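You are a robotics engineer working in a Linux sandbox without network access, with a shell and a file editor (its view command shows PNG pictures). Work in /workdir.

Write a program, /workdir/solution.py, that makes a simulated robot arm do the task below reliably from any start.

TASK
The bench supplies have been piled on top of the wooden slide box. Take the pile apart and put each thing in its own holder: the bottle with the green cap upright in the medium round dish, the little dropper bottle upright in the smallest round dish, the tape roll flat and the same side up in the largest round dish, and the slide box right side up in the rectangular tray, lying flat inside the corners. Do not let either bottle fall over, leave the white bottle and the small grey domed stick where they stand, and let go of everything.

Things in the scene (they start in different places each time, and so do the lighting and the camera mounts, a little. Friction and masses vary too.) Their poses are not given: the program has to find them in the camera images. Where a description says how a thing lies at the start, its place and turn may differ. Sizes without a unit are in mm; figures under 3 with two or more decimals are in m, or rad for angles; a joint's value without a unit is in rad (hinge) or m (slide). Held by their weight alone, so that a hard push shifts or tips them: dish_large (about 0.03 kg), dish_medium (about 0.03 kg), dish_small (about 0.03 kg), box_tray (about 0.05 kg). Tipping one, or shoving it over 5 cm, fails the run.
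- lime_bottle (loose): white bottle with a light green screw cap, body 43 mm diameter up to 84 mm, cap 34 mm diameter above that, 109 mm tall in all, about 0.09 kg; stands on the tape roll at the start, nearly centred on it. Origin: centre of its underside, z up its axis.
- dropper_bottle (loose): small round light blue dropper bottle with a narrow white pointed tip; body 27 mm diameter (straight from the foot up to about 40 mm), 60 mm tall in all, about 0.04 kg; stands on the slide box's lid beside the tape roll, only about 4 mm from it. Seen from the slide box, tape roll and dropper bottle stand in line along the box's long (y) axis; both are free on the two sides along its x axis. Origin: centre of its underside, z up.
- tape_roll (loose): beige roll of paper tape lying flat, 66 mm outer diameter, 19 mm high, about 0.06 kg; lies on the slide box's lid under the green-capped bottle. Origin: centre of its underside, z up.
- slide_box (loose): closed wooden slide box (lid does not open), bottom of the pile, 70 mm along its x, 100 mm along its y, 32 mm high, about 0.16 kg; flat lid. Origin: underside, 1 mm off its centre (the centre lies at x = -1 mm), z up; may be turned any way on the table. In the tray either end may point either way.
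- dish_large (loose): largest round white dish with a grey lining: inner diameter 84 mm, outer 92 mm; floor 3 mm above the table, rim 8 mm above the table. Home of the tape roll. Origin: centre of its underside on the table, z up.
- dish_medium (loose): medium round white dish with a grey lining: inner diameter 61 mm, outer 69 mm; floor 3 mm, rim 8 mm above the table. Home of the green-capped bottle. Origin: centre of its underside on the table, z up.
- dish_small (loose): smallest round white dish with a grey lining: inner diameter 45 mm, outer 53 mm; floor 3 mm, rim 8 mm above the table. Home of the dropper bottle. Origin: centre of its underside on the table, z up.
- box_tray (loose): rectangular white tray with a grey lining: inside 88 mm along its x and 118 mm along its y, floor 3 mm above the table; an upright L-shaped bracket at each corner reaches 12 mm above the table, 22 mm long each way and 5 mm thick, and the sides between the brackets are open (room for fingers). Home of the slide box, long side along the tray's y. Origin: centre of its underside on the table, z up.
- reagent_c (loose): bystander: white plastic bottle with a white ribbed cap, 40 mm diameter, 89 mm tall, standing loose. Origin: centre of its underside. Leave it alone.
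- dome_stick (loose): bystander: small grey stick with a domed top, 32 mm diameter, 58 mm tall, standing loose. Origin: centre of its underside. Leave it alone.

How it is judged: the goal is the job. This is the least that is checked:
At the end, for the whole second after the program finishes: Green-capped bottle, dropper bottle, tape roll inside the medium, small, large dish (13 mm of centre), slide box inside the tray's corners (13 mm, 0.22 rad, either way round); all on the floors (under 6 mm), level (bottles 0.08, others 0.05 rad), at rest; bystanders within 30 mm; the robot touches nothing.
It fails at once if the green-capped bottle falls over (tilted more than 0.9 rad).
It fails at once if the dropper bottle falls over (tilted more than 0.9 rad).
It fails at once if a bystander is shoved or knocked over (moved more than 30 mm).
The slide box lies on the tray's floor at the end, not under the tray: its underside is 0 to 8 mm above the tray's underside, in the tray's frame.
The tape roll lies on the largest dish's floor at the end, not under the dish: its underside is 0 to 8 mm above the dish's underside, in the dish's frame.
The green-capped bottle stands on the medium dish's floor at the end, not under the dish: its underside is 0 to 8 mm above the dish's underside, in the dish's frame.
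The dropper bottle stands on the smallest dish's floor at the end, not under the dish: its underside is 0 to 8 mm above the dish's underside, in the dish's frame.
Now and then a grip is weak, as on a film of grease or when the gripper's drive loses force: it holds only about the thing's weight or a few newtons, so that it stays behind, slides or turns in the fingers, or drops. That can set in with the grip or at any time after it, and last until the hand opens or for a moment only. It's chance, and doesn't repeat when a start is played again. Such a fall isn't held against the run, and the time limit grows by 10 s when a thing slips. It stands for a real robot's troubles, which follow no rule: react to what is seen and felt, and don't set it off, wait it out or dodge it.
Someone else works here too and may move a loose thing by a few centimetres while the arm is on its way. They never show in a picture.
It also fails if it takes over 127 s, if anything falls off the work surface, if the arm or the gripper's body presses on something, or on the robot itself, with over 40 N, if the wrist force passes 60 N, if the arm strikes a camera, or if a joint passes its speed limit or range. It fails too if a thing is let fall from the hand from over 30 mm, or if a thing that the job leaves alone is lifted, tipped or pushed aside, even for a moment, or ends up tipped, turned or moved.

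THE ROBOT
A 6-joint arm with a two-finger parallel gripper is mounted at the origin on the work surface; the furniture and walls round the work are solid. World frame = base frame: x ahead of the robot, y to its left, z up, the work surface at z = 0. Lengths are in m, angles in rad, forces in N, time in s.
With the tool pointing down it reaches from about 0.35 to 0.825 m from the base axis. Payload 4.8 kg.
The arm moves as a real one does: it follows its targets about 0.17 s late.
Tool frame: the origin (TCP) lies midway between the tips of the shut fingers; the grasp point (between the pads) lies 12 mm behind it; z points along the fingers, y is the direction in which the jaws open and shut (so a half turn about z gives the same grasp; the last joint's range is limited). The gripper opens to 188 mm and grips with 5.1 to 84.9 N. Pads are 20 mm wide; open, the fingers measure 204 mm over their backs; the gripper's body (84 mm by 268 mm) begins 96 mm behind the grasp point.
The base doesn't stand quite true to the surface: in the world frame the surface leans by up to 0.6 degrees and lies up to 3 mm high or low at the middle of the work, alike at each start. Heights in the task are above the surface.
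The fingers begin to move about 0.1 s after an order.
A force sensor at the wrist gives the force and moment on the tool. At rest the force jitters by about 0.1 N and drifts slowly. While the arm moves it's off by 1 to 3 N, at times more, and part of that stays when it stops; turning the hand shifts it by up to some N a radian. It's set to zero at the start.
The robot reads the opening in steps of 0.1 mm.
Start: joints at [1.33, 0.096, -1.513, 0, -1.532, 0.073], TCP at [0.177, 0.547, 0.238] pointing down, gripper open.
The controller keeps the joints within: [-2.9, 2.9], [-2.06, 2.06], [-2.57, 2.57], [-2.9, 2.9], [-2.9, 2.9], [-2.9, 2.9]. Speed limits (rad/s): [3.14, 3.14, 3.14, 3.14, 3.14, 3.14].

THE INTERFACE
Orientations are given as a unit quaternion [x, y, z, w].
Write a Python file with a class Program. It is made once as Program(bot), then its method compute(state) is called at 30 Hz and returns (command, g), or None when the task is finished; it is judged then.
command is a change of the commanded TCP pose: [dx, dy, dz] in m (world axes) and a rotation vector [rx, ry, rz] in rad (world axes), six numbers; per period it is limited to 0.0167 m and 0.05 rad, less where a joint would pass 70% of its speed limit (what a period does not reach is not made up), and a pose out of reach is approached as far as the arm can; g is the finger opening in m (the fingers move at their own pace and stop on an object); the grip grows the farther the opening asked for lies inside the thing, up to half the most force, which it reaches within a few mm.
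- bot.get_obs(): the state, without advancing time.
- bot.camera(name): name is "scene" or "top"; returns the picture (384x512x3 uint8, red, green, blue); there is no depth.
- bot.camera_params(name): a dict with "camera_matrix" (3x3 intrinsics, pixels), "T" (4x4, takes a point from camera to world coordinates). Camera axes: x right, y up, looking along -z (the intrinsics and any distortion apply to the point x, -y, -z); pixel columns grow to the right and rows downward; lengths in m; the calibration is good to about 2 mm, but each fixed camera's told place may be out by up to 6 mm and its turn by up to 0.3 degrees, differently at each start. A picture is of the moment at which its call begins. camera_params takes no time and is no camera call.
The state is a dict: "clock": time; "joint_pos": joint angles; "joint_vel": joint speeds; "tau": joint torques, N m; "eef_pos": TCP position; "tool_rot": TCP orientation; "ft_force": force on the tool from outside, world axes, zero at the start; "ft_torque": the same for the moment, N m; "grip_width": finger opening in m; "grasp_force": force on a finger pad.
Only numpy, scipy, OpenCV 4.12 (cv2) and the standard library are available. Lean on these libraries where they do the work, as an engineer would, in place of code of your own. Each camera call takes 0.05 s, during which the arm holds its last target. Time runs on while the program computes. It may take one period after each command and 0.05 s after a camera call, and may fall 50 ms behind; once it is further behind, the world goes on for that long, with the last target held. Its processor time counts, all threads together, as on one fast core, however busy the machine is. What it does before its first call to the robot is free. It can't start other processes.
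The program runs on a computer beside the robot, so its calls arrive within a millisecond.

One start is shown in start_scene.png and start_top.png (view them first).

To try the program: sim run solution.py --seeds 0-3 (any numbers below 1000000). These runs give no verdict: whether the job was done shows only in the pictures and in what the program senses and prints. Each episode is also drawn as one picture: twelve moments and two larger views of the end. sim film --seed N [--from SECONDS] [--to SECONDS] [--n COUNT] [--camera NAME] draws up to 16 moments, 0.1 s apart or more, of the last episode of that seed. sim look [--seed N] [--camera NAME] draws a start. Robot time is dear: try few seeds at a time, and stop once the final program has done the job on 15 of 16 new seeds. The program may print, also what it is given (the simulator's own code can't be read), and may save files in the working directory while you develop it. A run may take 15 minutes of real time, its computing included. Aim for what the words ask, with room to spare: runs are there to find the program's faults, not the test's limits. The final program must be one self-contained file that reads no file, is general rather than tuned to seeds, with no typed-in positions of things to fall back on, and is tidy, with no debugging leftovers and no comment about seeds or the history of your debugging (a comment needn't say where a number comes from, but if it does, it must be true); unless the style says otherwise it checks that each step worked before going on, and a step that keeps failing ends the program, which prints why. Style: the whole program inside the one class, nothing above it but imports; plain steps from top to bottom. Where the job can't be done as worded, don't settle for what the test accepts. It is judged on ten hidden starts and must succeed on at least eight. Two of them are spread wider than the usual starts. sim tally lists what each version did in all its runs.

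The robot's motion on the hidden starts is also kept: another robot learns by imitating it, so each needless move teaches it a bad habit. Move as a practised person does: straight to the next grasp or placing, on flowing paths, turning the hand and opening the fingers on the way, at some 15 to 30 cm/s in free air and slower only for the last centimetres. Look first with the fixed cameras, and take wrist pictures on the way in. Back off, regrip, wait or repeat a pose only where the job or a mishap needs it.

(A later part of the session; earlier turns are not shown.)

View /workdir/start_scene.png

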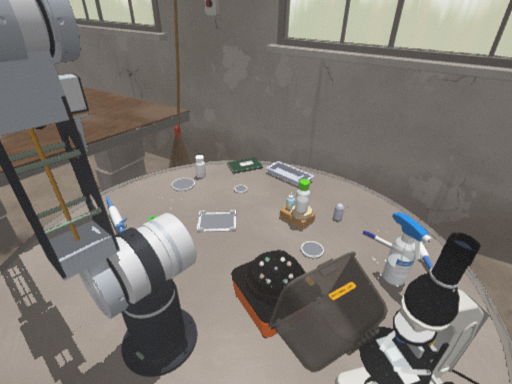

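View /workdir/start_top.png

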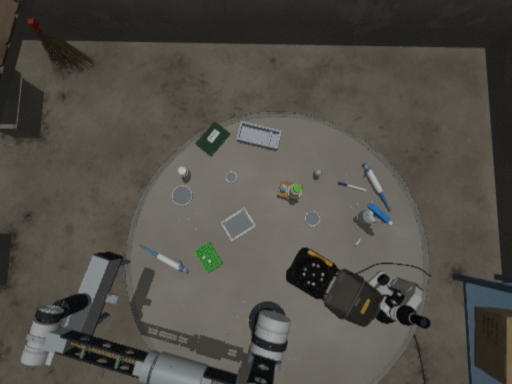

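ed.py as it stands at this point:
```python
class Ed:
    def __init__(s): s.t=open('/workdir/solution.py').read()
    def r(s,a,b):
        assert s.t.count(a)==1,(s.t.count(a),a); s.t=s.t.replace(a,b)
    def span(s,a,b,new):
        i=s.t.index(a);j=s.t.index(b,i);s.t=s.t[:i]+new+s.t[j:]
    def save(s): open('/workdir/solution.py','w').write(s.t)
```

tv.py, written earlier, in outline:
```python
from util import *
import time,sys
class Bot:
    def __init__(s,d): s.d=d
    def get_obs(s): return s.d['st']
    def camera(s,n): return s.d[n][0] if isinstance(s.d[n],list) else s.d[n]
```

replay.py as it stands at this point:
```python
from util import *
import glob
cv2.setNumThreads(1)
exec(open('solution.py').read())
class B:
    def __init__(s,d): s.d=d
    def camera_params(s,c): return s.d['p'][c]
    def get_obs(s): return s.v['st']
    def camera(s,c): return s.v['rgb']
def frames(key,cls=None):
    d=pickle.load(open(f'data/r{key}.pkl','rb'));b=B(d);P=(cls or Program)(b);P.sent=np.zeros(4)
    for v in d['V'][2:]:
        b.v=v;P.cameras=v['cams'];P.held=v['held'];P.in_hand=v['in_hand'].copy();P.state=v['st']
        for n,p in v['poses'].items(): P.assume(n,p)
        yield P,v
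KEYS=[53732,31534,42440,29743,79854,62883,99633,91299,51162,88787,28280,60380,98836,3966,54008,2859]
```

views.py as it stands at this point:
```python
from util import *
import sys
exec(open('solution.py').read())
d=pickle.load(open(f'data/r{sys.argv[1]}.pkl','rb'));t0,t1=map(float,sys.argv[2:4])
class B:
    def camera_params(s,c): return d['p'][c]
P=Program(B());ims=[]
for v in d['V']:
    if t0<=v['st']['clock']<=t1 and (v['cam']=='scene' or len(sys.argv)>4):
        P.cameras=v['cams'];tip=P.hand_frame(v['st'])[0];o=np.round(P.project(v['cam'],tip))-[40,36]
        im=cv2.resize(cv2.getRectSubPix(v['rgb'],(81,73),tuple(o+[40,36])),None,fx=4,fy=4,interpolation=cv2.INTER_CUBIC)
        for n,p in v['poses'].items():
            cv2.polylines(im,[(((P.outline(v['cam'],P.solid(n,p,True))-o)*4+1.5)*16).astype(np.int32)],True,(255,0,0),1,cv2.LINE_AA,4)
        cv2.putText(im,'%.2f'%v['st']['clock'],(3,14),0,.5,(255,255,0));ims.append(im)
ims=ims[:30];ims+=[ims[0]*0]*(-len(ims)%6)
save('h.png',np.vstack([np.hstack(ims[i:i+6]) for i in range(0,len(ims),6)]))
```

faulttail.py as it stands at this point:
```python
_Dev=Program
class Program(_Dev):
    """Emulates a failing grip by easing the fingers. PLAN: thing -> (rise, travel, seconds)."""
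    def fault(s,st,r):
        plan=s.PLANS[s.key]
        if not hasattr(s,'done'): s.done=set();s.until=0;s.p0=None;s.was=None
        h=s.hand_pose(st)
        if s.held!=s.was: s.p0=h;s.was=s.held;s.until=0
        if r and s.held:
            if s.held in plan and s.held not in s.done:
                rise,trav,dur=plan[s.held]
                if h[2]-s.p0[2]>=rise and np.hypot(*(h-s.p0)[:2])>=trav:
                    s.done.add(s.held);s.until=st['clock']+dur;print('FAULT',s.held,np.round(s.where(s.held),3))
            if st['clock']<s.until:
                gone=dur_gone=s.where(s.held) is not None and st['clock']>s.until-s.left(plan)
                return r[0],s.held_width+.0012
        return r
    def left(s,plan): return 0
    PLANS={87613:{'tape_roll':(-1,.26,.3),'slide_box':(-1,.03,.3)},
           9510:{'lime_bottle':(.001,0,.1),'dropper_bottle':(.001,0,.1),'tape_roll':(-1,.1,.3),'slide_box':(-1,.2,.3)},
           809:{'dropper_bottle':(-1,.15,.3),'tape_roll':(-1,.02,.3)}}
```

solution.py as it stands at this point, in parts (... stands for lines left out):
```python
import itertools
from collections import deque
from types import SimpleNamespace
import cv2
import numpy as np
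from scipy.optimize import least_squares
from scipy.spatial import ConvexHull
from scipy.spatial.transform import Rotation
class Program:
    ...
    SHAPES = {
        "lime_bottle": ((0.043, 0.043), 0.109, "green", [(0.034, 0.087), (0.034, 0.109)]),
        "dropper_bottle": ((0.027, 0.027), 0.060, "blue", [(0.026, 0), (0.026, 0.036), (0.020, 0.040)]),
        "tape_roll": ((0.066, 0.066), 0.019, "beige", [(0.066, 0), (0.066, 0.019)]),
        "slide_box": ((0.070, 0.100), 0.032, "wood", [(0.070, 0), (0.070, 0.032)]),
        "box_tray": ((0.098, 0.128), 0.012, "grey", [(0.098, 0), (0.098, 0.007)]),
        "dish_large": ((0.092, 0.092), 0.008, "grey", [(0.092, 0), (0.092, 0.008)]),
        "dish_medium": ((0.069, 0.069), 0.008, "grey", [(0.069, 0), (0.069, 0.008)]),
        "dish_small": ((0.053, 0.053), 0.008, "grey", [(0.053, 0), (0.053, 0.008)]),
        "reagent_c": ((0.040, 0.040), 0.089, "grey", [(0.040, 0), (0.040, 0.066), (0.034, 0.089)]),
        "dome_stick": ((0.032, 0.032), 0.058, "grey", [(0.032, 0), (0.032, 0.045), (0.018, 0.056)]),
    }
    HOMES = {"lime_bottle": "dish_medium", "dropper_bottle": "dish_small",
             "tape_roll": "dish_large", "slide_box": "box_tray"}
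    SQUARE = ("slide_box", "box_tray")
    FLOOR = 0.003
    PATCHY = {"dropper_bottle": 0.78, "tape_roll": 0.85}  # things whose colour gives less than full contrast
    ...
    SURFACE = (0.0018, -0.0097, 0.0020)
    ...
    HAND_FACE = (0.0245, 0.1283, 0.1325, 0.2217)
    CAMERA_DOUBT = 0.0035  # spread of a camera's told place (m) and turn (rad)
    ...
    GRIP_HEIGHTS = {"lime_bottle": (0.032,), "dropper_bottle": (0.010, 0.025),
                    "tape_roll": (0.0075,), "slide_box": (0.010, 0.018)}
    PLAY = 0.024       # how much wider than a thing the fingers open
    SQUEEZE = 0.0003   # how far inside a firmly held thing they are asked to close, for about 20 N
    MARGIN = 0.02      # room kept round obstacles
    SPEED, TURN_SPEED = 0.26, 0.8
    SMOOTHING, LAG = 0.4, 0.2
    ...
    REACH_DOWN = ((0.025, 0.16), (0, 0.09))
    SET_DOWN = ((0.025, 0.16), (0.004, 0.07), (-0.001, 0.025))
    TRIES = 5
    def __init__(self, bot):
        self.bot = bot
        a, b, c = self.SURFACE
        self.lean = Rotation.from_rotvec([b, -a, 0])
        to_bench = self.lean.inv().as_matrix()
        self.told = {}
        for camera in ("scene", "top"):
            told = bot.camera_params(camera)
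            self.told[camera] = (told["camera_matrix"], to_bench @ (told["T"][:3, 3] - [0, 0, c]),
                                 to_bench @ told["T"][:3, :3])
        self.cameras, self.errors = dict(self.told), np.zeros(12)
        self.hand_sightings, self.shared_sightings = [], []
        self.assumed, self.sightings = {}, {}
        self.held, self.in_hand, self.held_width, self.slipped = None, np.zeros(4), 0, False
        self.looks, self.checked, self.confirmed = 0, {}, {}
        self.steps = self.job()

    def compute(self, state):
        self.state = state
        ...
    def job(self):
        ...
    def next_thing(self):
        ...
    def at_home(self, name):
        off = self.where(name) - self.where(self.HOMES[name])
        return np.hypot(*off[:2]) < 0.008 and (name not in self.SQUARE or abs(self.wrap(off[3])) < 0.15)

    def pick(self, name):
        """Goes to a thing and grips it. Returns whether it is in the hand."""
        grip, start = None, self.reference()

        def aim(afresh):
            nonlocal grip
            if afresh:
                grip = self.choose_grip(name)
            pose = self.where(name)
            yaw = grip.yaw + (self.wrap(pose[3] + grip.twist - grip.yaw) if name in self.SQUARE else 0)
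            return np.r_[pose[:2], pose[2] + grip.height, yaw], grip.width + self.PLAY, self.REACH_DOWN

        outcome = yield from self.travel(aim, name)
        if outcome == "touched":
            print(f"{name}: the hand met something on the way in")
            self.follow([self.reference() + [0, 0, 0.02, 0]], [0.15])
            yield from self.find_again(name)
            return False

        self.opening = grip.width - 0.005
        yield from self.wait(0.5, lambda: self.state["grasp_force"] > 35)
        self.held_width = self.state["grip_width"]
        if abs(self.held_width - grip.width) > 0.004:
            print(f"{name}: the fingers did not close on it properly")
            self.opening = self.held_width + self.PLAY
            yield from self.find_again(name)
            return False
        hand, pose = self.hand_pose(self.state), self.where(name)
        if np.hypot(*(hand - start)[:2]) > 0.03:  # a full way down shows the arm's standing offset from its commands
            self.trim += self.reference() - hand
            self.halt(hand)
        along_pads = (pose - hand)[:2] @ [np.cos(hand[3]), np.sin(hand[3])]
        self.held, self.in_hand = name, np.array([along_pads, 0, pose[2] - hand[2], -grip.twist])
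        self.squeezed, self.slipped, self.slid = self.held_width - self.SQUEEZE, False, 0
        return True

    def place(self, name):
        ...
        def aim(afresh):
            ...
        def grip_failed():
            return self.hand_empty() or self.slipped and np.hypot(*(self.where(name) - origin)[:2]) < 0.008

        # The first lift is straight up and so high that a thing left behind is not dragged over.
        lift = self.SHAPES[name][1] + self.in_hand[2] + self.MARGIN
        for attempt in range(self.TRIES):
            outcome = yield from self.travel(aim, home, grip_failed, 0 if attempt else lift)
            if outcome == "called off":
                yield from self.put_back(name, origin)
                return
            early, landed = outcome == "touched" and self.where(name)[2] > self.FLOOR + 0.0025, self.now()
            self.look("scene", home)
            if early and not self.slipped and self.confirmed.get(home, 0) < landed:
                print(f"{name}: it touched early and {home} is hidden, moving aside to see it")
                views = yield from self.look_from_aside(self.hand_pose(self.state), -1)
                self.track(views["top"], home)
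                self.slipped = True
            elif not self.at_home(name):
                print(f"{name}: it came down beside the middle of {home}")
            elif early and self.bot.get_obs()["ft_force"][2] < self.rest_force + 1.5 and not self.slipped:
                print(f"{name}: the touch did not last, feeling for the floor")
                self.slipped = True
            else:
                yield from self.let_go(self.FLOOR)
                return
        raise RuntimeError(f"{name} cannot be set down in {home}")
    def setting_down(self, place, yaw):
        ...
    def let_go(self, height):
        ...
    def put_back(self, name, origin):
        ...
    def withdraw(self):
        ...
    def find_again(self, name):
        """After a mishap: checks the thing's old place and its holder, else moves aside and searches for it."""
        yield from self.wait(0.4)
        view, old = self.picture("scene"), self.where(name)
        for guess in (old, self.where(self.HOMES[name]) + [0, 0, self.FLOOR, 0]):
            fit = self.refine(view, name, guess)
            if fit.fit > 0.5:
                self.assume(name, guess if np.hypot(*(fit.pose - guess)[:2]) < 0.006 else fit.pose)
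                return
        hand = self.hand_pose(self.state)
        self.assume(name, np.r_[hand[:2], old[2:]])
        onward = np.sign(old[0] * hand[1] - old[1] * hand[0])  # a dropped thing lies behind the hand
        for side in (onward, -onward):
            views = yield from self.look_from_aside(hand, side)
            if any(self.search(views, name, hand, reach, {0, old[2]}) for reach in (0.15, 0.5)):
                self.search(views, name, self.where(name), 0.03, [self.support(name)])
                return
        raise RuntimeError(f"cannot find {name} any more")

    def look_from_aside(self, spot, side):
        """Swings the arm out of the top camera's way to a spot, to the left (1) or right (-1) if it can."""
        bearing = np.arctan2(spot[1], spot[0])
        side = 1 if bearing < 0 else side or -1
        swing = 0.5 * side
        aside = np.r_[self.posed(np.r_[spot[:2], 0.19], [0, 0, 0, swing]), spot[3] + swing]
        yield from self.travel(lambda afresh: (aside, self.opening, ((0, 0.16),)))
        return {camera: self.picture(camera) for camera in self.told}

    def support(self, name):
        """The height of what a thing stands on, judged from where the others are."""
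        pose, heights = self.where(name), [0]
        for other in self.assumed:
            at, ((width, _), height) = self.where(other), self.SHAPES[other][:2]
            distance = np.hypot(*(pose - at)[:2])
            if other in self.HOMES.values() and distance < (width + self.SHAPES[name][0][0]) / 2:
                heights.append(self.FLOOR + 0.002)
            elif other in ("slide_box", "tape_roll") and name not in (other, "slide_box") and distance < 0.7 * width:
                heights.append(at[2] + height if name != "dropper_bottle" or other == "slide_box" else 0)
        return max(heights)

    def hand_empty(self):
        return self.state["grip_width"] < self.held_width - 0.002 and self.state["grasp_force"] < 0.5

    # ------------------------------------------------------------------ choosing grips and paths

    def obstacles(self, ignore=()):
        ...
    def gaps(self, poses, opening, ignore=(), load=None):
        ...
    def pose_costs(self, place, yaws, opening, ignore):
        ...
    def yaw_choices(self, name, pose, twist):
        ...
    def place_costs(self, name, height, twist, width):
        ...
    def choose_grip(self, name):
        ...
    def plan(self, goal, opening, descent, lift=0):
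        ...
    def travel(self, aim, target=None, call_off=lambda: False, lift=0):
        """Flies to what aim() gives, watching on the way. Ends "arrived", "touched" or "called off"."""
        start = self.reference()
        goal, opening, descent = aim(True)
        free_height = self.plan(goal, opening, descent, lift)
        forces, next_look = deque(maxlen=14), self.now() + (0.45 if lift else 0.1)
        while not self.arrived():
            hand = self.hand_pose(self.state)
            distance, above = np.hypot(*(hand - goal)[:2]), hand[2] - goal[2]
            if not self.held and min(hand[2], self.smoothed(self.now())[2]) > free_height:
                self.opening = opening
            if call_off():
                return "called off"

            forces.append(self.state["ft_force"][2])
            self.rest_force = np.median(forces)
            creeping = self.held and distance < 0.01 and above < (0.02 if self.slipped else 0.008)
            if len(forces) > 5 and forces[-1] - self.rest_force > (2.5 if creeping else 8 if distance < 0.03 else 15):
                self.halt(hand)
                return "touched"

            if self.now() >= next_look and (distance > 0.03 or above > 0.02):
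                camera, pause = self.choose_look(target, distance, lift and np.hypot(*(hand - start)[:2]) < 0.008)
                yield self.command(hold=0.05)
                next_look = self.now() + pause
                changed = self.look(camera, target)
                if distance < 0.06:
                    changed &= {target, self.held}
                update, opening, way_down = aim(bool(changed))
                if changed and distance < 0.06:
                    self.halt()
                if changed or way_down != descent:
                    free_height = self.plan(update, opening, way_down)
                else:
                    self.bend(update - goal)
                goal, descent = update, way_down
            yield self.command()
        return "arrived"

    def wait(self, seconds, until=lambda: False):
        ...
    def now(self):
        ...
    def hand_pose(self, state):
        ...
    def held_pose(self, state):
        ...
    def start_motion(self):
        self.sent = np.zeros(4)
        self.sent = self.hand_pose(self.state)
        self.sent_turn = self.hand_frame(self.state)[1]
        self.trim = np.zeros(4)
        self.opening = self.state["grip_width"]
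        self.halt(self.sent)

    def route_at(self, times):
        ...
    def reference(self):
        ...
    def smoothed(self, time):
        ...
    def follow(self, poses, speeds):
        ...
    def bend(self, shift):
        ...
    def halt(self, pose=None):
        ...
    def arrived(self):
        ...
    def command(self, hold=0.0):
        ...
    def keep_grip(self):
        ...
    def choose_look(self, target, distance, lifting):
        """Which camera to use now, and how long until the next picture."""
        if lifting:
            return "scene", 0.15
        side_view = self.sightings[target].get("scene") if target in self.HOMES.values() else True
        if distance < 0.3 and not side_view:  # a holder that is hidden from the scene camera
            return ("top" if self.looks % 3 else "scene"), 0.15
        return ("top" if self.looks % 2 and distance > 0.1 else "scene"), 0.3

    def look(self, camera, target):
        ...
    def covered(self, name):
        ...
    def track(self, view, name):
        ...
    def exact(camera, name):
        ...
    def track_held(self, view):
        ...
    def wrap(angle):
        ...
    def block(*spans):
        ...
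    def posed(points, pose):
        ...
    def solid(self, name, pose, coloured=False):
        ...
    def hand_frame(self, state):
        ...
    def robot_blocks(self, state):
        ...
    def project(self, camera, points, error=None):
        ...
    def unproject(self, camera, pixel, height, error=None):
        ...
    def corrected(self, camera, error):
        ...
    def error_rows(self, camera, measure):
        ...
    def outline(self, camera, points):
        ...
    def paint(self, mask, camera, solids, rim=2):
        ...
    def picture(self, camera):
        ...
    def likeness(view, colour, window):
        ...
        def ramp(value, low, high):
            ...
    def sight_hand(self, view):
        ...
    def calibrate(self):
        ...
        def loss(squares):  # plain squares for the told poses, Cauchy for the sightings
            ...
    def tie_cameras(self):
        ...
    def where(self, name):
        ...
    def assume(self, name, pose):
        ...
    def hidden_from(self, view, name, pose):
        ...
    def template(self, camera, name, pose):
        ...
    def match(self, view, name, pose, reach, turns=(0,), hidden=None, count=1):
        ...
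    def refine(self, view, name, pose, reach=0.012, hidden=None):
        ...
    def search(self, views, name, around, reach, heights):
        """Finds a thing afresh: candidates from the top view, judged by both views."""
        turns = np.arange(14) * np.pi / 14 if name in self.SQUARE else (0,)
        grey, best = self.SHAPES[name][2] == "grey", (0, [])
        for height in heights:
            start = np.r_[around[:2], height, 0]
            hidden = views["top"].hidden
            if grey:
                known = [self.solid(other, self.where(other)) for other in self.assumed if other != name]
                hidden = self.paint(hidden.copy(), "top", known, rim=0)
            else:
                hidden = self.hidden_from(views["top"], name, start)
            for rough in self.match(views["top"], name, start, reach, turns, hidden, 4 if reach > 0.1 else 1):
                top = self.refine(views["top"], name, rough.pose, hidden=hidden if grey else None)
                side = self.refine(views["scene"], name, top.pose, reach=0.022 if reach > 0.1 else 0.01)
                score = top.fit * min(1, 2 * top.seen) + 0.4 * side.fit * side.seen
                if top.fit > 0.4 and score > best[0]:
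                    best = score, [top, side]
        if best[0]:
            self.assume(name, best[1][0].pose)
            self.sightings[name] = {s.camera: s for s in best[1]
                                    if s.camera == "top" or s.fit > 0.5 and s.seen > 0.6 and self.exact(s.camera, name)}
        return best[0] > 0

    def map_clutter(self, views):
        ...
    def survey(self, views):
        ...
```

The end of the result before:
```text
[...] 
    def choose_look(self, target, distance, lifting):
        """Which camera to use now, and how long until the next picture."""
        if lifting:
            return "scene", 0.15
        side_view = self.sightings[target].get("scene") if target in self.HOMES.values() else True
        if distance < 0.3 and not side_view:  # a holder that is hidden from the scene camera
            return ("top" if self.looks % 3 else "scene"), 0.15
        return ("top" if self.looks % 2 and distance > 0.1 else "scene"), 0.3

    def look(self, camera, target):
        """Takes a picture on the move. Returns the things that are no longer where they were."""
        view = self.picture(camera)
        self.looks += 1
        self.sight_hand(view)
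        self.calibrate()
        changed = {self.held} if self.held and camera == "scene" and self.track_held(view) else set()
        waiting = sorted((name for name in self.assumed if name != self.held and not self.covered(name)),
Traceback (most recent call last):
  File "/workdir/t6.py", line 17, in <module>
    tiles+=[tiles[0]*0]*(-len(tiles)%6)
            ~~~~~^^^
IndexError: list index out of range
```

```bash
cd /workdir; python3 - <<'E'
from ed import Ed
e=Ed()
e.r("""        self.held, self.in_hand, self.held_width, self.slipped = None, np.zeros(4), 0, False
        self.looks, self.checked, self.confirmed = 0, {}, {}
""","""        self.looks, self.checked, self.confirmed = 0, {}, {}
        self.held, self.in_hand, self.held_width = None, np.zeros(4), 0
        self.squeezed, self.slipped, self.slid = 0, False, 0
        self.sent, self.trim, self.rest_force = np.zeros(4), np.zeros(4), 0
""")
e.r("""        self.sent = np.zeros(4)
        self.sent = self.hand_pose""","""        self.sent = self.hand_pose""")
e.r("        self.trim = np.zeros(4)\n","")
e.r("""                views = yield from self.look_from_aside(self.hand_pose(self.state), -1)
                self.track(views["top"], home)
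""","""                yield from self.move_aside(self.hand_pose(self.state), -1, home)
""")
e.r("self.rest_force + 1.5 and not self.slipped:","self.rest_force + 1.5 and attempt < 2:")
e.span("        for side in (onward, -onward):","    def hand_empty",'''        for side in (onward, -onward):
            yield from self.move_aside(hand, side)
            views = {camera: self.picture(camera) for camera in self.told}
            if any(self.search(views, name, hand, reach, {0, old[2]}) for reach in (0.15, 0.5)):
                break
        else:
            raise RuntimeError(f"cannot find {name} any more")
        self.search(views, name, self.where(name), 0.03, [self.support(name)])
        side_view = self.refine(views["scene"], name, self.where(name), reach=0.008)
        if name.endswith("bottle") and side_view.seen > 0.7 and side_view.fit < 0.45:
            raise RuntimeError(f"{name} has fallen over")

    def move_aside(self, spot, side, until_seen=None):
        """Swings the arm out of the top camera's view of a spot, to the left (1) or right (-1) if it can."""
        swing = 0.5 if spot[1] < 0 or side > 0 else -0.5
        aside, since = np.r_[self.posed(np.r_[spot[:2], 0.19], [0, 0, 0, swing]), spot[3] + swing], self.now()
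        yield from self.travel(lambda afresh: (aside, self.opening, ((0, 0.16),)), until_seen,
                               lambda: self.confirmed.get(until_seen, 0) > since)

    def support(self, name):
        """The height of what a thing stands on, judged from where the others are."""
        names, heights = list(self.assumed), [0]
        for other in names[names.index(name) + 1:]:
            at, ((width, _), height) = self.where(other), self.SHAPES[other][:2]
            beyond_edge = np.hypot(*(self.where(name) - at)[:2]) - width / 2
            if other in self.HOMES and beyond_edge < 0.01:
                heights.append(at[2] + height)
            elif other in self.HOMES.values() and beyond_edge < self.SHAPES[name][0][0] / 2:
                heights.append(self.FLOOR + 0.002)  # on its floor or leaning on its rim
        return max(heights)

''')
e.r("""                    free_height = self.plan(update, opening, way_down)
""","""                    here = self.reference()
                    still_to_lift = start[2] + lift - here[2] if lift and np.hypot(*(here - start)[:2]) < 0.008 else 0
                    free_height = self.plan(update, opening, way_down, still_to_lift)
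""")
e.r("""        if distance < 0.3 and not side_view:  # a holder that is hidden from the scene camera""","""        if distance < 0.3 and not side_view:  # a holder hidden from the scene camera""")
e.save()
E
cat > t7.py <<'E'
from tv import *
import replay
# margins of the first search: best versus runner-up candidate
class Q(Program):
    def search(s,views,name,around,reach,heights):
        s.c=[];s.on=1;r=super().search(views,name,around,reach,heights);s.on=0
        sc=sorted([t.fit*min(1,2*t.seen)+.4*u.fit*u.seen for t,u in zip(s.c[::2],s.c[1::2]) if np.hypot(*(t.pose-s.where(name))[:2])>.02] or [0]) if r else [0]
        b=max(t.fit*min(1,2*t.seen)+.4*u.fit*u.seen for t,u in zip(s.c[::2],s.c[1::2]));M.setdefault(name,[]).append((b,sc[-1],b-sc[-1]));return r
    def refine(s,*a,**k): f=super().refine(*a,**k);s.c.append(f);return f
M={}
for i in range(24):
    P=Q(Bot(load(i)));P.survey({c:P.picture(c) for c in('scene','top')})
    if i in(10,23):print(i,P.where('dropper_bottle'))
for n,a in M.items():a=np.array(a);print(n,a[:,0].min().round(2),a[:,1].max().round(2),a[:,2].min().round(2))
for k in(9510,809):
    for P,v in replay.frames(k): pass
    f=P.refine(P.picture('scene'),'dropper_bottle',P.where('dropper_bottle'),.008);print('lying',f.seen,f.fit)
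E
export OMP_NUM_THREADS=1 OPENBLAS_NUM_THREADS=1; python3 t7.py; cat solution.py devtail.py faulttail.py > devf.py; sed -i "s/^    PLANS={87613.*/    PLANS={28280:{},87613:{'tape_roll':(-1,.26,.3),'slide_box':(-1,.03,.3)},/; s/9510:{'lime_bottle':(.001,0,.1),'dropper_bottle':(.001,0,.1),/9510:{/" devf.py; sim run devf.py --seeds 16,1,4 | grep -v printed
```

```text
10 [0.66535996 0.19940579 0.032      0.        ]
23 [0.46800394 0.48809179 0.032      0.        ]
lime_bottle 1.07 0.29 0.82
dropper_bottle 0.34 0.0 0.34
slide_box 0.84 0.0 0.84
box_tray 1.01 0.85 0.21
dish_large 1.08 0.68 0.43
dish_medium 1.01 0.98 0.05
dish_small 0.97 0.91 0.17
reagent_c 0.86 0.69 0.21
dome_stick 1.05 0.68 0.37
lying 0.96557176 0.25622466
lying 1.0 0.73402244
seed 16: ran (29.32 s, 0.77 s of it while the program computed)
  peaks (forces smoothed over 0.04 s; joint_speed as a share of its limit): {'wrist_N': 4.53, 'joint_speed': 0.36}; upsets: ['dish_medium was moved 20 mm at 6.6 s']
    6.74 dish_medium has been moved by 20 mm
    27.77 done: everything is in its holder
    27.77 key 28280
    27.77 final lime [1.3 1.6] drop [1.  3.5] tape [0.4 0.2] slid [1.5 0.8]
seed 1: ran (40.97 s, 0.93 s of it while the program computed)
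  peaks (forces smoothed over 0.04 s; joint_speed as a share of its limit): {'wrist_N': 8.34, 'joint_speed': 0.38}
    15.19 FAULT tape_roll [0.506 0.274 0.109 0.784]
    15.32 weak tape_roll 2.6 [0.5   0.306 0.104 0.783]
    15.79 tape_roll: it slipped out of the fingers
    15.79 firm None 0.0 [0.479 0.413 0.058 0.779]
    18.09 placed tape_roll [0.2045 0.6201 0.1899 1.2641] z under 181.6
    19.06 tape_roll has been moved by 9 mm
    19.41 tape_roll has been moved by 11 mm
    19.76 tape_roll has been moved by 10 mm
    23.23 tape_roll has been moved by 10 mm
    26.89 FAULT slide_box [0.548 0.065 0.117 0.488]
    27.02 weak slide_box 0.0 [0.548 0.091 0.139 0.416]
    27.12 slide_box: it has slid 32 mm in the fingers
    27.41 slide_box: it slipped out of the fingers
    27.41 firm None 0.0 [0.553 0.191 0.143 0.156]
    29.39 placed slide_box [0.3845 0.4561 0.1927 0.5351] z under 150.8
    31.69 weak tape_roll 5.6 [0.458 0.467 0.011 0.525]
    31.73 tape_roll: the grip is weak, setting it back down for a new one
    31.79 firm tape_roll 12.8 [0.457 0.466 0.02  0.527]
    32.89 placed tape_roll [0.463  0.4692 0.0145 0.5227] z under 6.9
    39.41 done: everything is in its holder
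    39.41 key 87613
    39.41 final lime [1.4 2.3] drop [0.2 0.4] tape [-7.1  3.4] slid [2.3 1.4]
seed 4: ran (37.11 s, 0.89 s of it while the program computed)
  peaks (forces smoothed over 0.04 s; joint_speed as a share of its limit): {'wrist_N': 6.95, 'joint_speed': 0.4}
    14.95 FAULT tape_roll [ 0.54  -0.012  0.127 -0.004]
    15.08 weak tape_roll 3.4 [ 0.56   0.014  0.129 -0.003]
    15.50 tape_roll: it slipped out of the fingers
    15.50 firm None 0.0 [ 0.625  0.094  0.097 -0.005]
    17.67 placed tape_roll [0.5128 0.4194 0.1887 0.4818] z under 180.9
    27.13 FAULT slide_box [0.534 0.083 0.106 0.193]
    27.27 weak slide_box 0.0 [0.545 0.115 0.108 0.123]
    27.68 slide_box: it slipped out of the fingers
    27.68 firm None 0.0 [ 0.576  0.215  0.078 -0.113]
    29.85 placed slide_box [0.3952 0.5069 0.19   0.2739] z under 180.8
    33.90 weak slide_box 6.5 [0.588 0.269 0.073 1.312]
    33.93 firm slide_box 10.2 [0.59  0.276 0.069 1.301]
    34.80 placed slide_box [0.6065 0.3145 0.0122 1.2308] z under 1.6
    35.57 done: everything is in its holder
    35.57 key 9510
    35.57 final lime [ 0.2 -0.6] drop [ 2.  -0.2] tape [1.2 1.3] slid [ 2.5 -0. ]
seed 1 drawn, picture: /workdir/pics/film_66_1.png
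seed 4 drawn, picture: /workdir/pics/film_66_4.png
seed 16 drawn, picture: /workdir/pics/film_66_16.png
3 run
```

```bash
cd /workdir; cat > t8.py <<'E'
from tv import *
class Q(Program):
    def search(s,views,name,around,reach,heights):
        s.c=[];r=super().search(views,name,around,reach,heights)
        C=sorted([(t.fit*min(1,2*t.seen)+.4*u.fit*u.seen,t.fit,t.seen,u.fit,u.seen,*t.pose[:2]) for t,u in zip(s.c[::2],s.c[1::2])],reverse=True)
        if len(C)>1 and C[0][0]-C[1][0]<.33: print(i,name,np.round(C[0],2),np.round(C[1],2))
        return r
    def refine(s,*a,**k): f=super().refine(*a,**k);s.c.append(f);return f
for i in range(24):
    P=Q(Bot(load(i)));P.survey({c:P.picture(c) for c in('scene','top')})
E
OMP_NUM_THREADS=1 OPENBLAS_NUM_THREADS=1 python3 t8.py; python3 views.py 87613 18.5 24 ; cp h.png h0.png
```

View /workdir/h0.png

View /workdir/pics/film_66_1.png

```text
3 dish_medium [1.25 0.9  1.   0.86 1.   0.51 0.37] [ 0.94  0.73  1.    0.53  1.    0.45 -0.45]
4 dish_medium [ 1.01  0.95  1.    0.63  0.25  0.58 -0.07] [ 0.96  0.74  1.    0.55  1.    0.44 -0.44]
5 box_tray [ 1.28  0.94  1.    0.84  1.    0.67 -0.07] [ 1.15  0.81  1.    0.84  1.    0.67 -0.07]
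6 dish_medium [1.25 0.89 1.   0.9  1.   0.65 0.2 ] [ 0.95  0.74  1.    0.53  1.    0.45 -0.45]
6 reagent_c [0.86 0.78 1.   0.74 0.3  0.64 0.38] [0.66 0.65 0.56 0.04 0.03 0.   0.06]
7 box_tray [ 1.11  0.9   1.    0.58  0.9   0.42 -0.2 ] [0.85 0.65 1.   0.52 1.   0.82 0.01]
8 dish_medium [1.2  0.94 1.   0.87 0.74 0.36 0.38] [ 0.95  0.75  1.    0.52  1.    0.45 -0.44]
10 box_tray [ 1.01  0.9   1.    0.28  0.98  0.39 -0.22] [0.8  0.59 1.   0.52 1.   0.81 0.02]
10 dish_medium [ 1.24  0.88  1.    0.88  1.    0.56 -0.04] [ 0.95  0.74  1.    0.52  1.    0.45 -0.44]
12 dish_medium [ 1.09  0.93  1.    0.87  0.45  0.65 -0.02] [ 0.95  0.74  1.    0.54  1.    0.45 -0.44]
13 box_tray [1.13 0.81 1.   0.79 1.   0.5  0.08] [0.81 0.6  1.   0.52 1.   0.82 0.01]
13 dish_medium [1.17 0.84 1.   0.83 1.   0.69 0.12] [ 0.95  0.74  1.    0.54  1.    0.46 -0.44]
14 box_tray [ 1.22  0.89  1.    0.82  1.    0.6  -0.04] [ 1.09  0.77  1.    0.82  1.    0.6  -0.04]
16 dish_medium [ 1.02  0.94  1.    0.19  0.99  0.42 -0.32] [ 0.92  0.74  1.    0.5   0.91  0.45 -0.45]
17 dish_medium [ 1.21  0.92  1.    0.71  1.    0.49 -0.27] [ 0.92  0.73  1.    0.48  1.    0.45 -0.44]
18 dish_medium [ 1.31  0.94  1.    0.92  1.    0.55 -0.13] [ 0.98  0.75  1.    0.57  1.    0.46 -0.43]
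18 dish_small [1.19 0.93 1.   0.9  0.72 0.62 0.3 ] [0.87 0.68 1.   0.48 1.   0.6  0.4 ]
20 dish_medium [ 1.17  0.92  1.    0.88  0.69  0.64 -0.11] [ 0.92  0.71  1.    0.52  1.    0.45 -0.45]
22 dish_small [ 0.97  0.95  1.    0.06  1.    0.43 -0.32] [0.8  0.71 1.   0.63 0.37 0.61 0.41]
23 dish_medium [1.2  0.88 1.   0.79 1.   0.56 0.25] [ 0.94  0.75  1.    0.5   0.95  0.45 -0.44]
23 dish_small [ 1.11  0.88  1.    0.56  1.    0.44 -0.26] [0.88 0.69 1.   0.46 1.   0.64 0.33]
```

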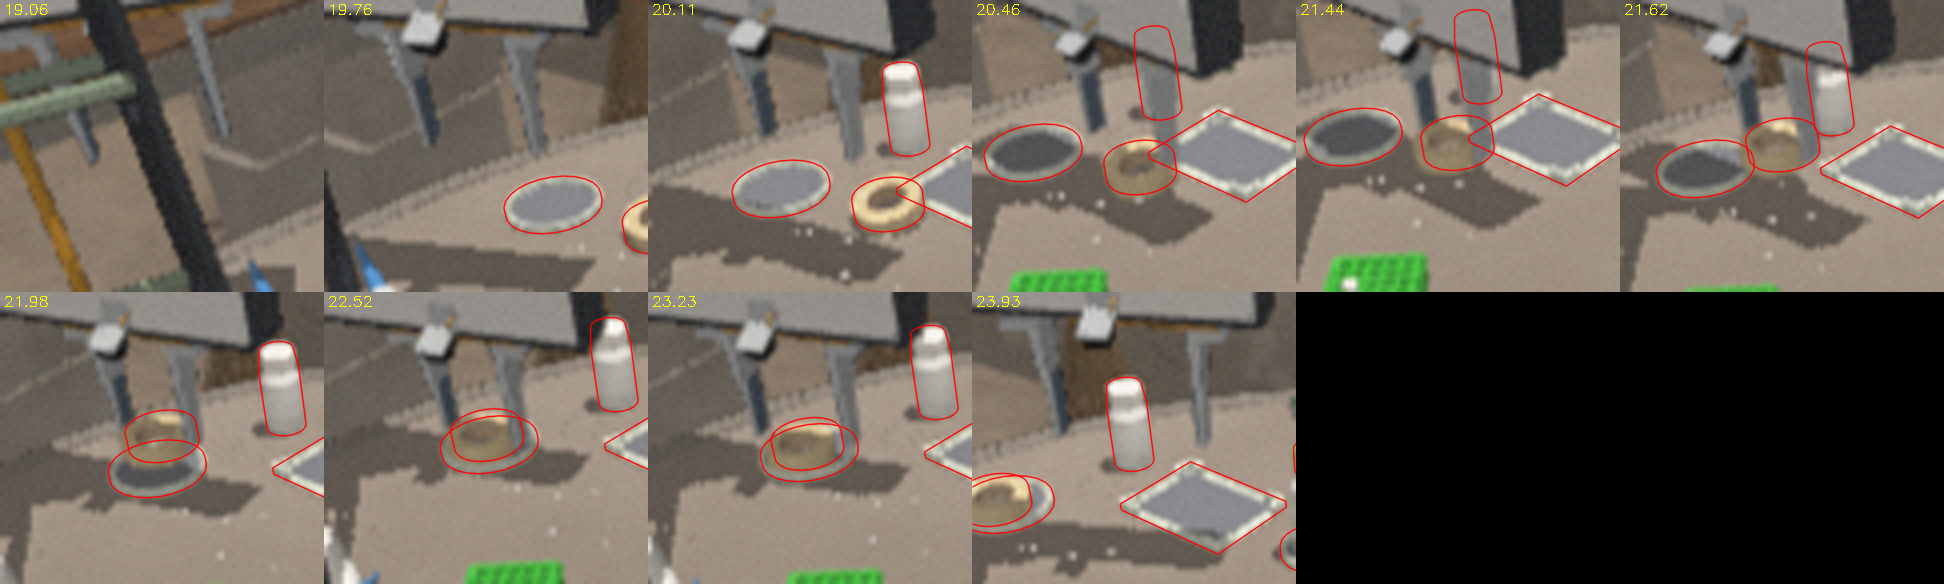

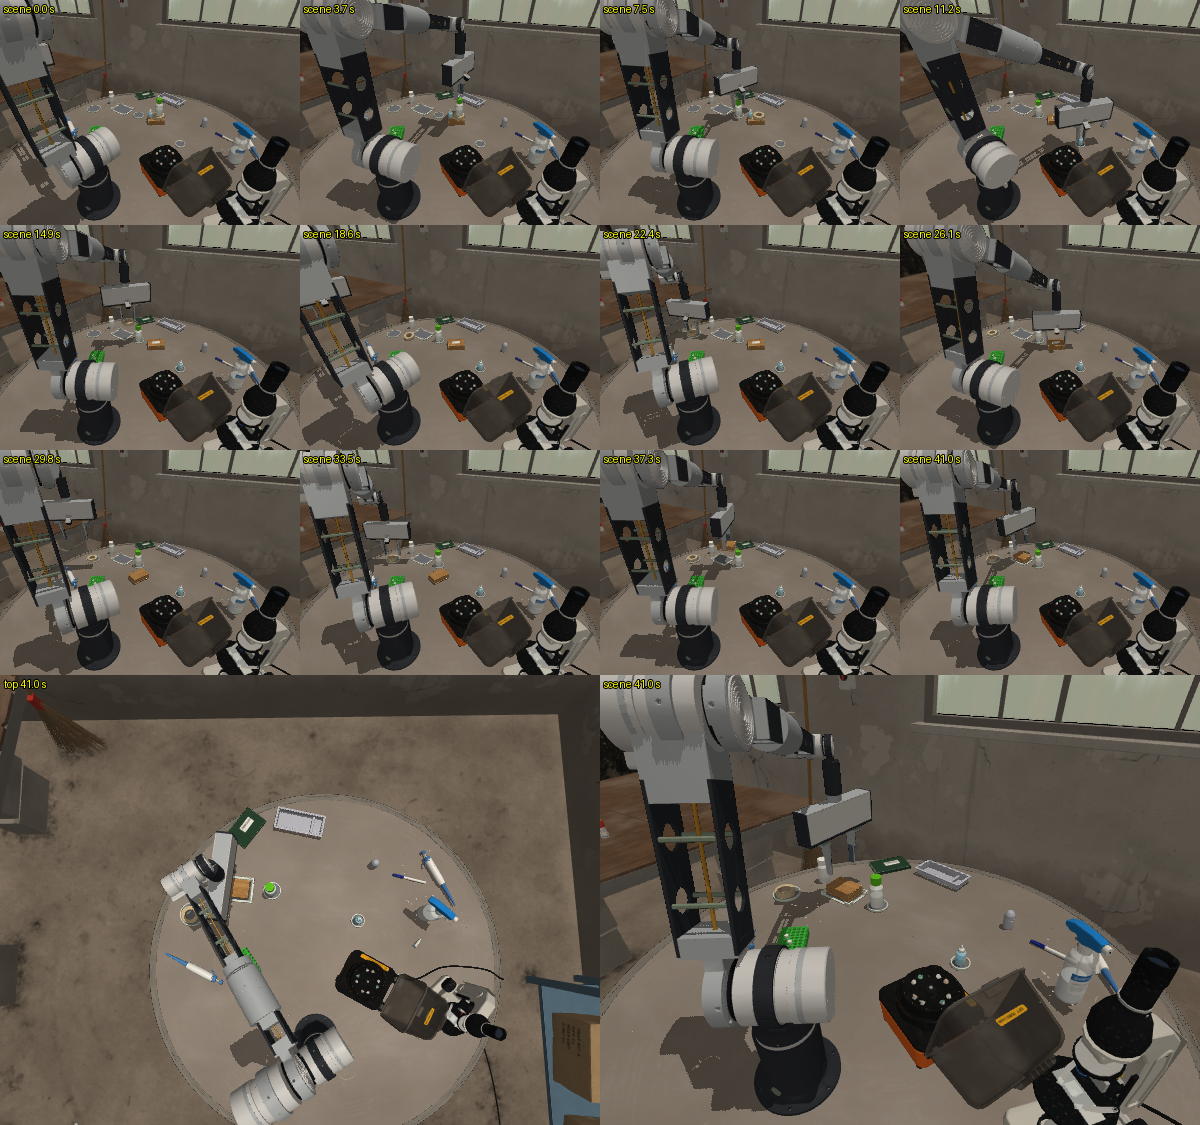

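```bash
cd /workdir; python3 - <<'E'
from ed import Ed
e=Ed()
e.span("    def support(","    def hand_empty",'''    def support(self, name):
        """The height at which a thing lies: where the two cameras' rays meet, else on top of what is there."""
        pose, sightings = self.where(name), list(self.sightings[name].values())
        if len(sightings) == 2:
            rises = np.arange(-pose[2], 0.06, 0.001)
            misses = [np.subtract(*(self.unproject(s.camera, s.pixel, s.height + rise)[:2] for s in sightings))
                      for rise in rises]
            return pose[2] + rises[np.linalg.norm(misses, axis=1).argmin()]
        names, heights = list(self.assumed), [0]
        for other in names[names.index(name) + 1:]:
            at, ((width, _), height) = self.where(other), self.SHAPES[other][:2]
            if np.hypot(*(pose - at)[:2]) < width / 2 + 0.01:
                heights.append(self.FLOOR if other in self.HOMES.values() else at[2] + height)
        return max(heights)

''')
e.r("""        off = self.where(name) - self.where(self.HOMES[name])
        return np.hypot(*off[:2]) < 0.008 and""","""        \"\"\"A thing that got into its holder by accident must be nearer the middle to be trusted.\"\"\"
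        off = self.where(name) - self.where(self.HOMES[name])
        room = 0.008 if name in self.placed else 0.005
        return np.hypot(*off[:2]) < room and""")
e.r("""                yield from self.let_go(self.FLOOR)
""","""                yield from self.let_go(self.FLOOR)
                self.placed.add(name)
""")
e.r("""        grip, start = None, self.reference()
""","""        grip, start = None, self.reference()
        self.placed.discard(name)
""")
e.r("self.assumed, self.sightings = {}, {}","self.assumed, self.sightings, self.placed = {}, {}, set()")
e.r("""                if top.fit > 0.4 and score > best[0]:
""","""                if name in self.HOMES.values():
                    score += 0.6 * self.white_rim(views["top"], name, top.pose)
                if top.fit > 0.4 and np.hypot(*top.pose[:2]) > 0.25 and score > best[0]:
""")
e.r("    def search(",'''    def white_rim(self, view, name, pose):
        """The share of a holder's rim that is brighter than both its lining and the table."""
        (width, length), turn = self.SHAPES[name][0], np.linspace(0.1, 2 * np.pi, 32)
        rays = np.c_[np.cos(turn), np.sin(turn), np.zeros(32)]
        edge = 0.5 / np.max(abs(rays[:, :2]) / [width, length], axis=1, keepdims=True) if name in self.SQUARE else width / 2
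        rings = np.array([rays * radius + [0, 0, 0.006] for radius in (0.55 * edge, edge - 0.0025, edge + 0.008)])
        pixels = self.project(view.camera, self.posed(rings, pose)).astype(np.float32)
        lining, rim, table = cv2.remap(view.rgb, pixels, None, cv2.INTER_LINEAR).mean(axis=2)
        return np.mean((rim > 1.04 * lining) & (rim > 1.02 * table))

    def search(''')
e.save()
E
cat > t8.py <<'E'
from tv import *
M={}
class Q(Program):
    def search(s,views,name,around,reach,heights):
        s.c=[];r=super().search(views,name,around,reach,heights)
        rim=lambda t:s.white_rim(views['top'],name,t.pose) if name in s.HOMES.values() else 0
        C=sorted([(t.fit*min(1,2*t.seen)+.4*u.fit*u.seen+.6*rim(t),t.fit,rim(t),*t.pose[:2]) for t,u in zip(s.c[::2],s.c[1::2]) if np.hypot(*t.pose[:2])>.25],reverse=True)
        C=C[:1]+[c for c in C if np.hypot(c[3]-C[0][3],c[4]-C[0][4])>.02]
        if len(C)>1: M.setdefault(name,[]).append((C[0][0]-C[1][0],i,C[0],C[1]))
        return r
    def refine(s,*a,**k): f=super().refine(*a,**k);s.c.append(f);return f
for i in range(24):
    P=Q(Bot(load(i)));P.survey({c:P.picture(c) for c in('scene','top')})
for n,a in M.items(): m=min(a);print(n,round(m[0],2),m[1],np.round(m[2],2),np.round(m[3],2),'min rim',min(x[2][2] for x in a),'max false',round(max(x[3][0] for x in a),2))
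E
OMP_NUM_THREADS=1 OPENBLAS_NUM_THREADS=1 python3 t8.py; cat solution.py devtail.py faulttail.py > devf.py; sed -i "s/^    PLANS={87613.*/    PLANS={28280:{},87613:{'tape_roll':(-1,.26,.3)},/" devf.py
cat >> devf.py <<'E'
    def survey(s,v):
        super().survey(v)
        if s.key==28280:   # blind to the dish until the bottle touches its rim, with a stale belief
            s.assume('dish_medium',s.where('dish_medium'));s.blind=True
    def track(s,v,n):
        if getattr(s,'blind',0) and n=='dish_medium': return False
        return super().track(v,n)
    def move_aside(s,*a):
        s.blind=False
        yield from super().move_aside(*a)
E
sim run devf.py --seeds 16,1 | grep -v printed
```

```text
lime_bottle 0.82 10 [1.07 0.7  0.   0.62 0.17] [0.25 0.25 0.   0.26 0.21] min rim 0 max false 0.29
box_tray 0.67 7 [ 1.69  0.9   0.97  0.42 -0.2 ] [1.02 0.65 0.28 0.82 0.01] min rim 0.875 max false 1.09
dish_large 0.72 8 [ 1.45  0.93  0.56  0.38 -0.26] [ 0.73  0.51  0.09  0.81 -0.01] min rim 0.5625 max false 0.98
dish_medium 0.41 8 [1.38 0.94 0.31 0.36 0.38] [ 0.97  0.75  0.03  0.45 -0.44] min rim 0.3125 max false 0.99
dish_small 0.73 22 [ 1.54  0.95  0.94  0.43 -0.32] [0.8  0.71 0.   0.61 0.41] min rim 0.53125 max false 0.91
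reagent_c 0.35 11 [0.94 0.88 0.   0.51 0.49] [ 0.59  0.45  0.    0.59 -0.25] min rim 0 max false 0.67
dome_stick 0.37 19 [ 1.05  0.88  0.    0.75 -0.39] [0.68 0.56 0.   0.8  0.27] min rim 0 max false 0.68
seed 16: ran (32.67 s, 0.75 s of it while the program computed)
  peaks (forces smoothed over 0.04 s; joint_speed as a share of its limit): {'wrist_N': 18.59, 'joint_speed': 0.36}; upsets: ['dish_medium was moved 20 mm at 6.6 s']
    8.37 lime_bottle: it touched early and dish_medium is hidden, moving aside to see it
    10.12 dish_medium has been moved by 20 mm
    31.13 done: everything is in its holder
    31.13 key 28280
    31.13 final lime [-1.1  1.6] drop [-0.8  2.3] tape [-0.7  0.1] slid [1.2 1.4]
seed 1: ran (30.72 s, 0.78 s of it while the program computed)
  peaks (forces smoothed over 0.04 s; joint_speed as a share of its limit): {'wrist_N': 16.89, 'joint_speed': 0.39}
    15.20 FAULT tape_roll [0.506 0.275 0.109 0.784]
    15.33 weak tape_roll 2.7 [0.5   0.306 0.104 0.783]
    15.80 tape_roll: it slipped out of the fingers
    15.80 firm None 0.0 [0.479 0.414 0.058 0.779]
    18.10 placed tape_roll [0.2044 0.6202 0.1898 1.266 ] z under 181.5
    22.33 placed tape_roll [0.4699 0.4685 0.0151 1.1842] z under 8.5
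    29.20 done: everything is in its holder
    29.20 key 87613
    29.20 final lime [0.7 0.5] drop [0.3 0.8] tape [2.4 2.2] slid [-0.2  3.1]
seed 1 drawn, picture: /workdir/pics/film_68_1.png
seed 16 drawn, picture: /workdir/pics/film_68_16.png
2 run
```

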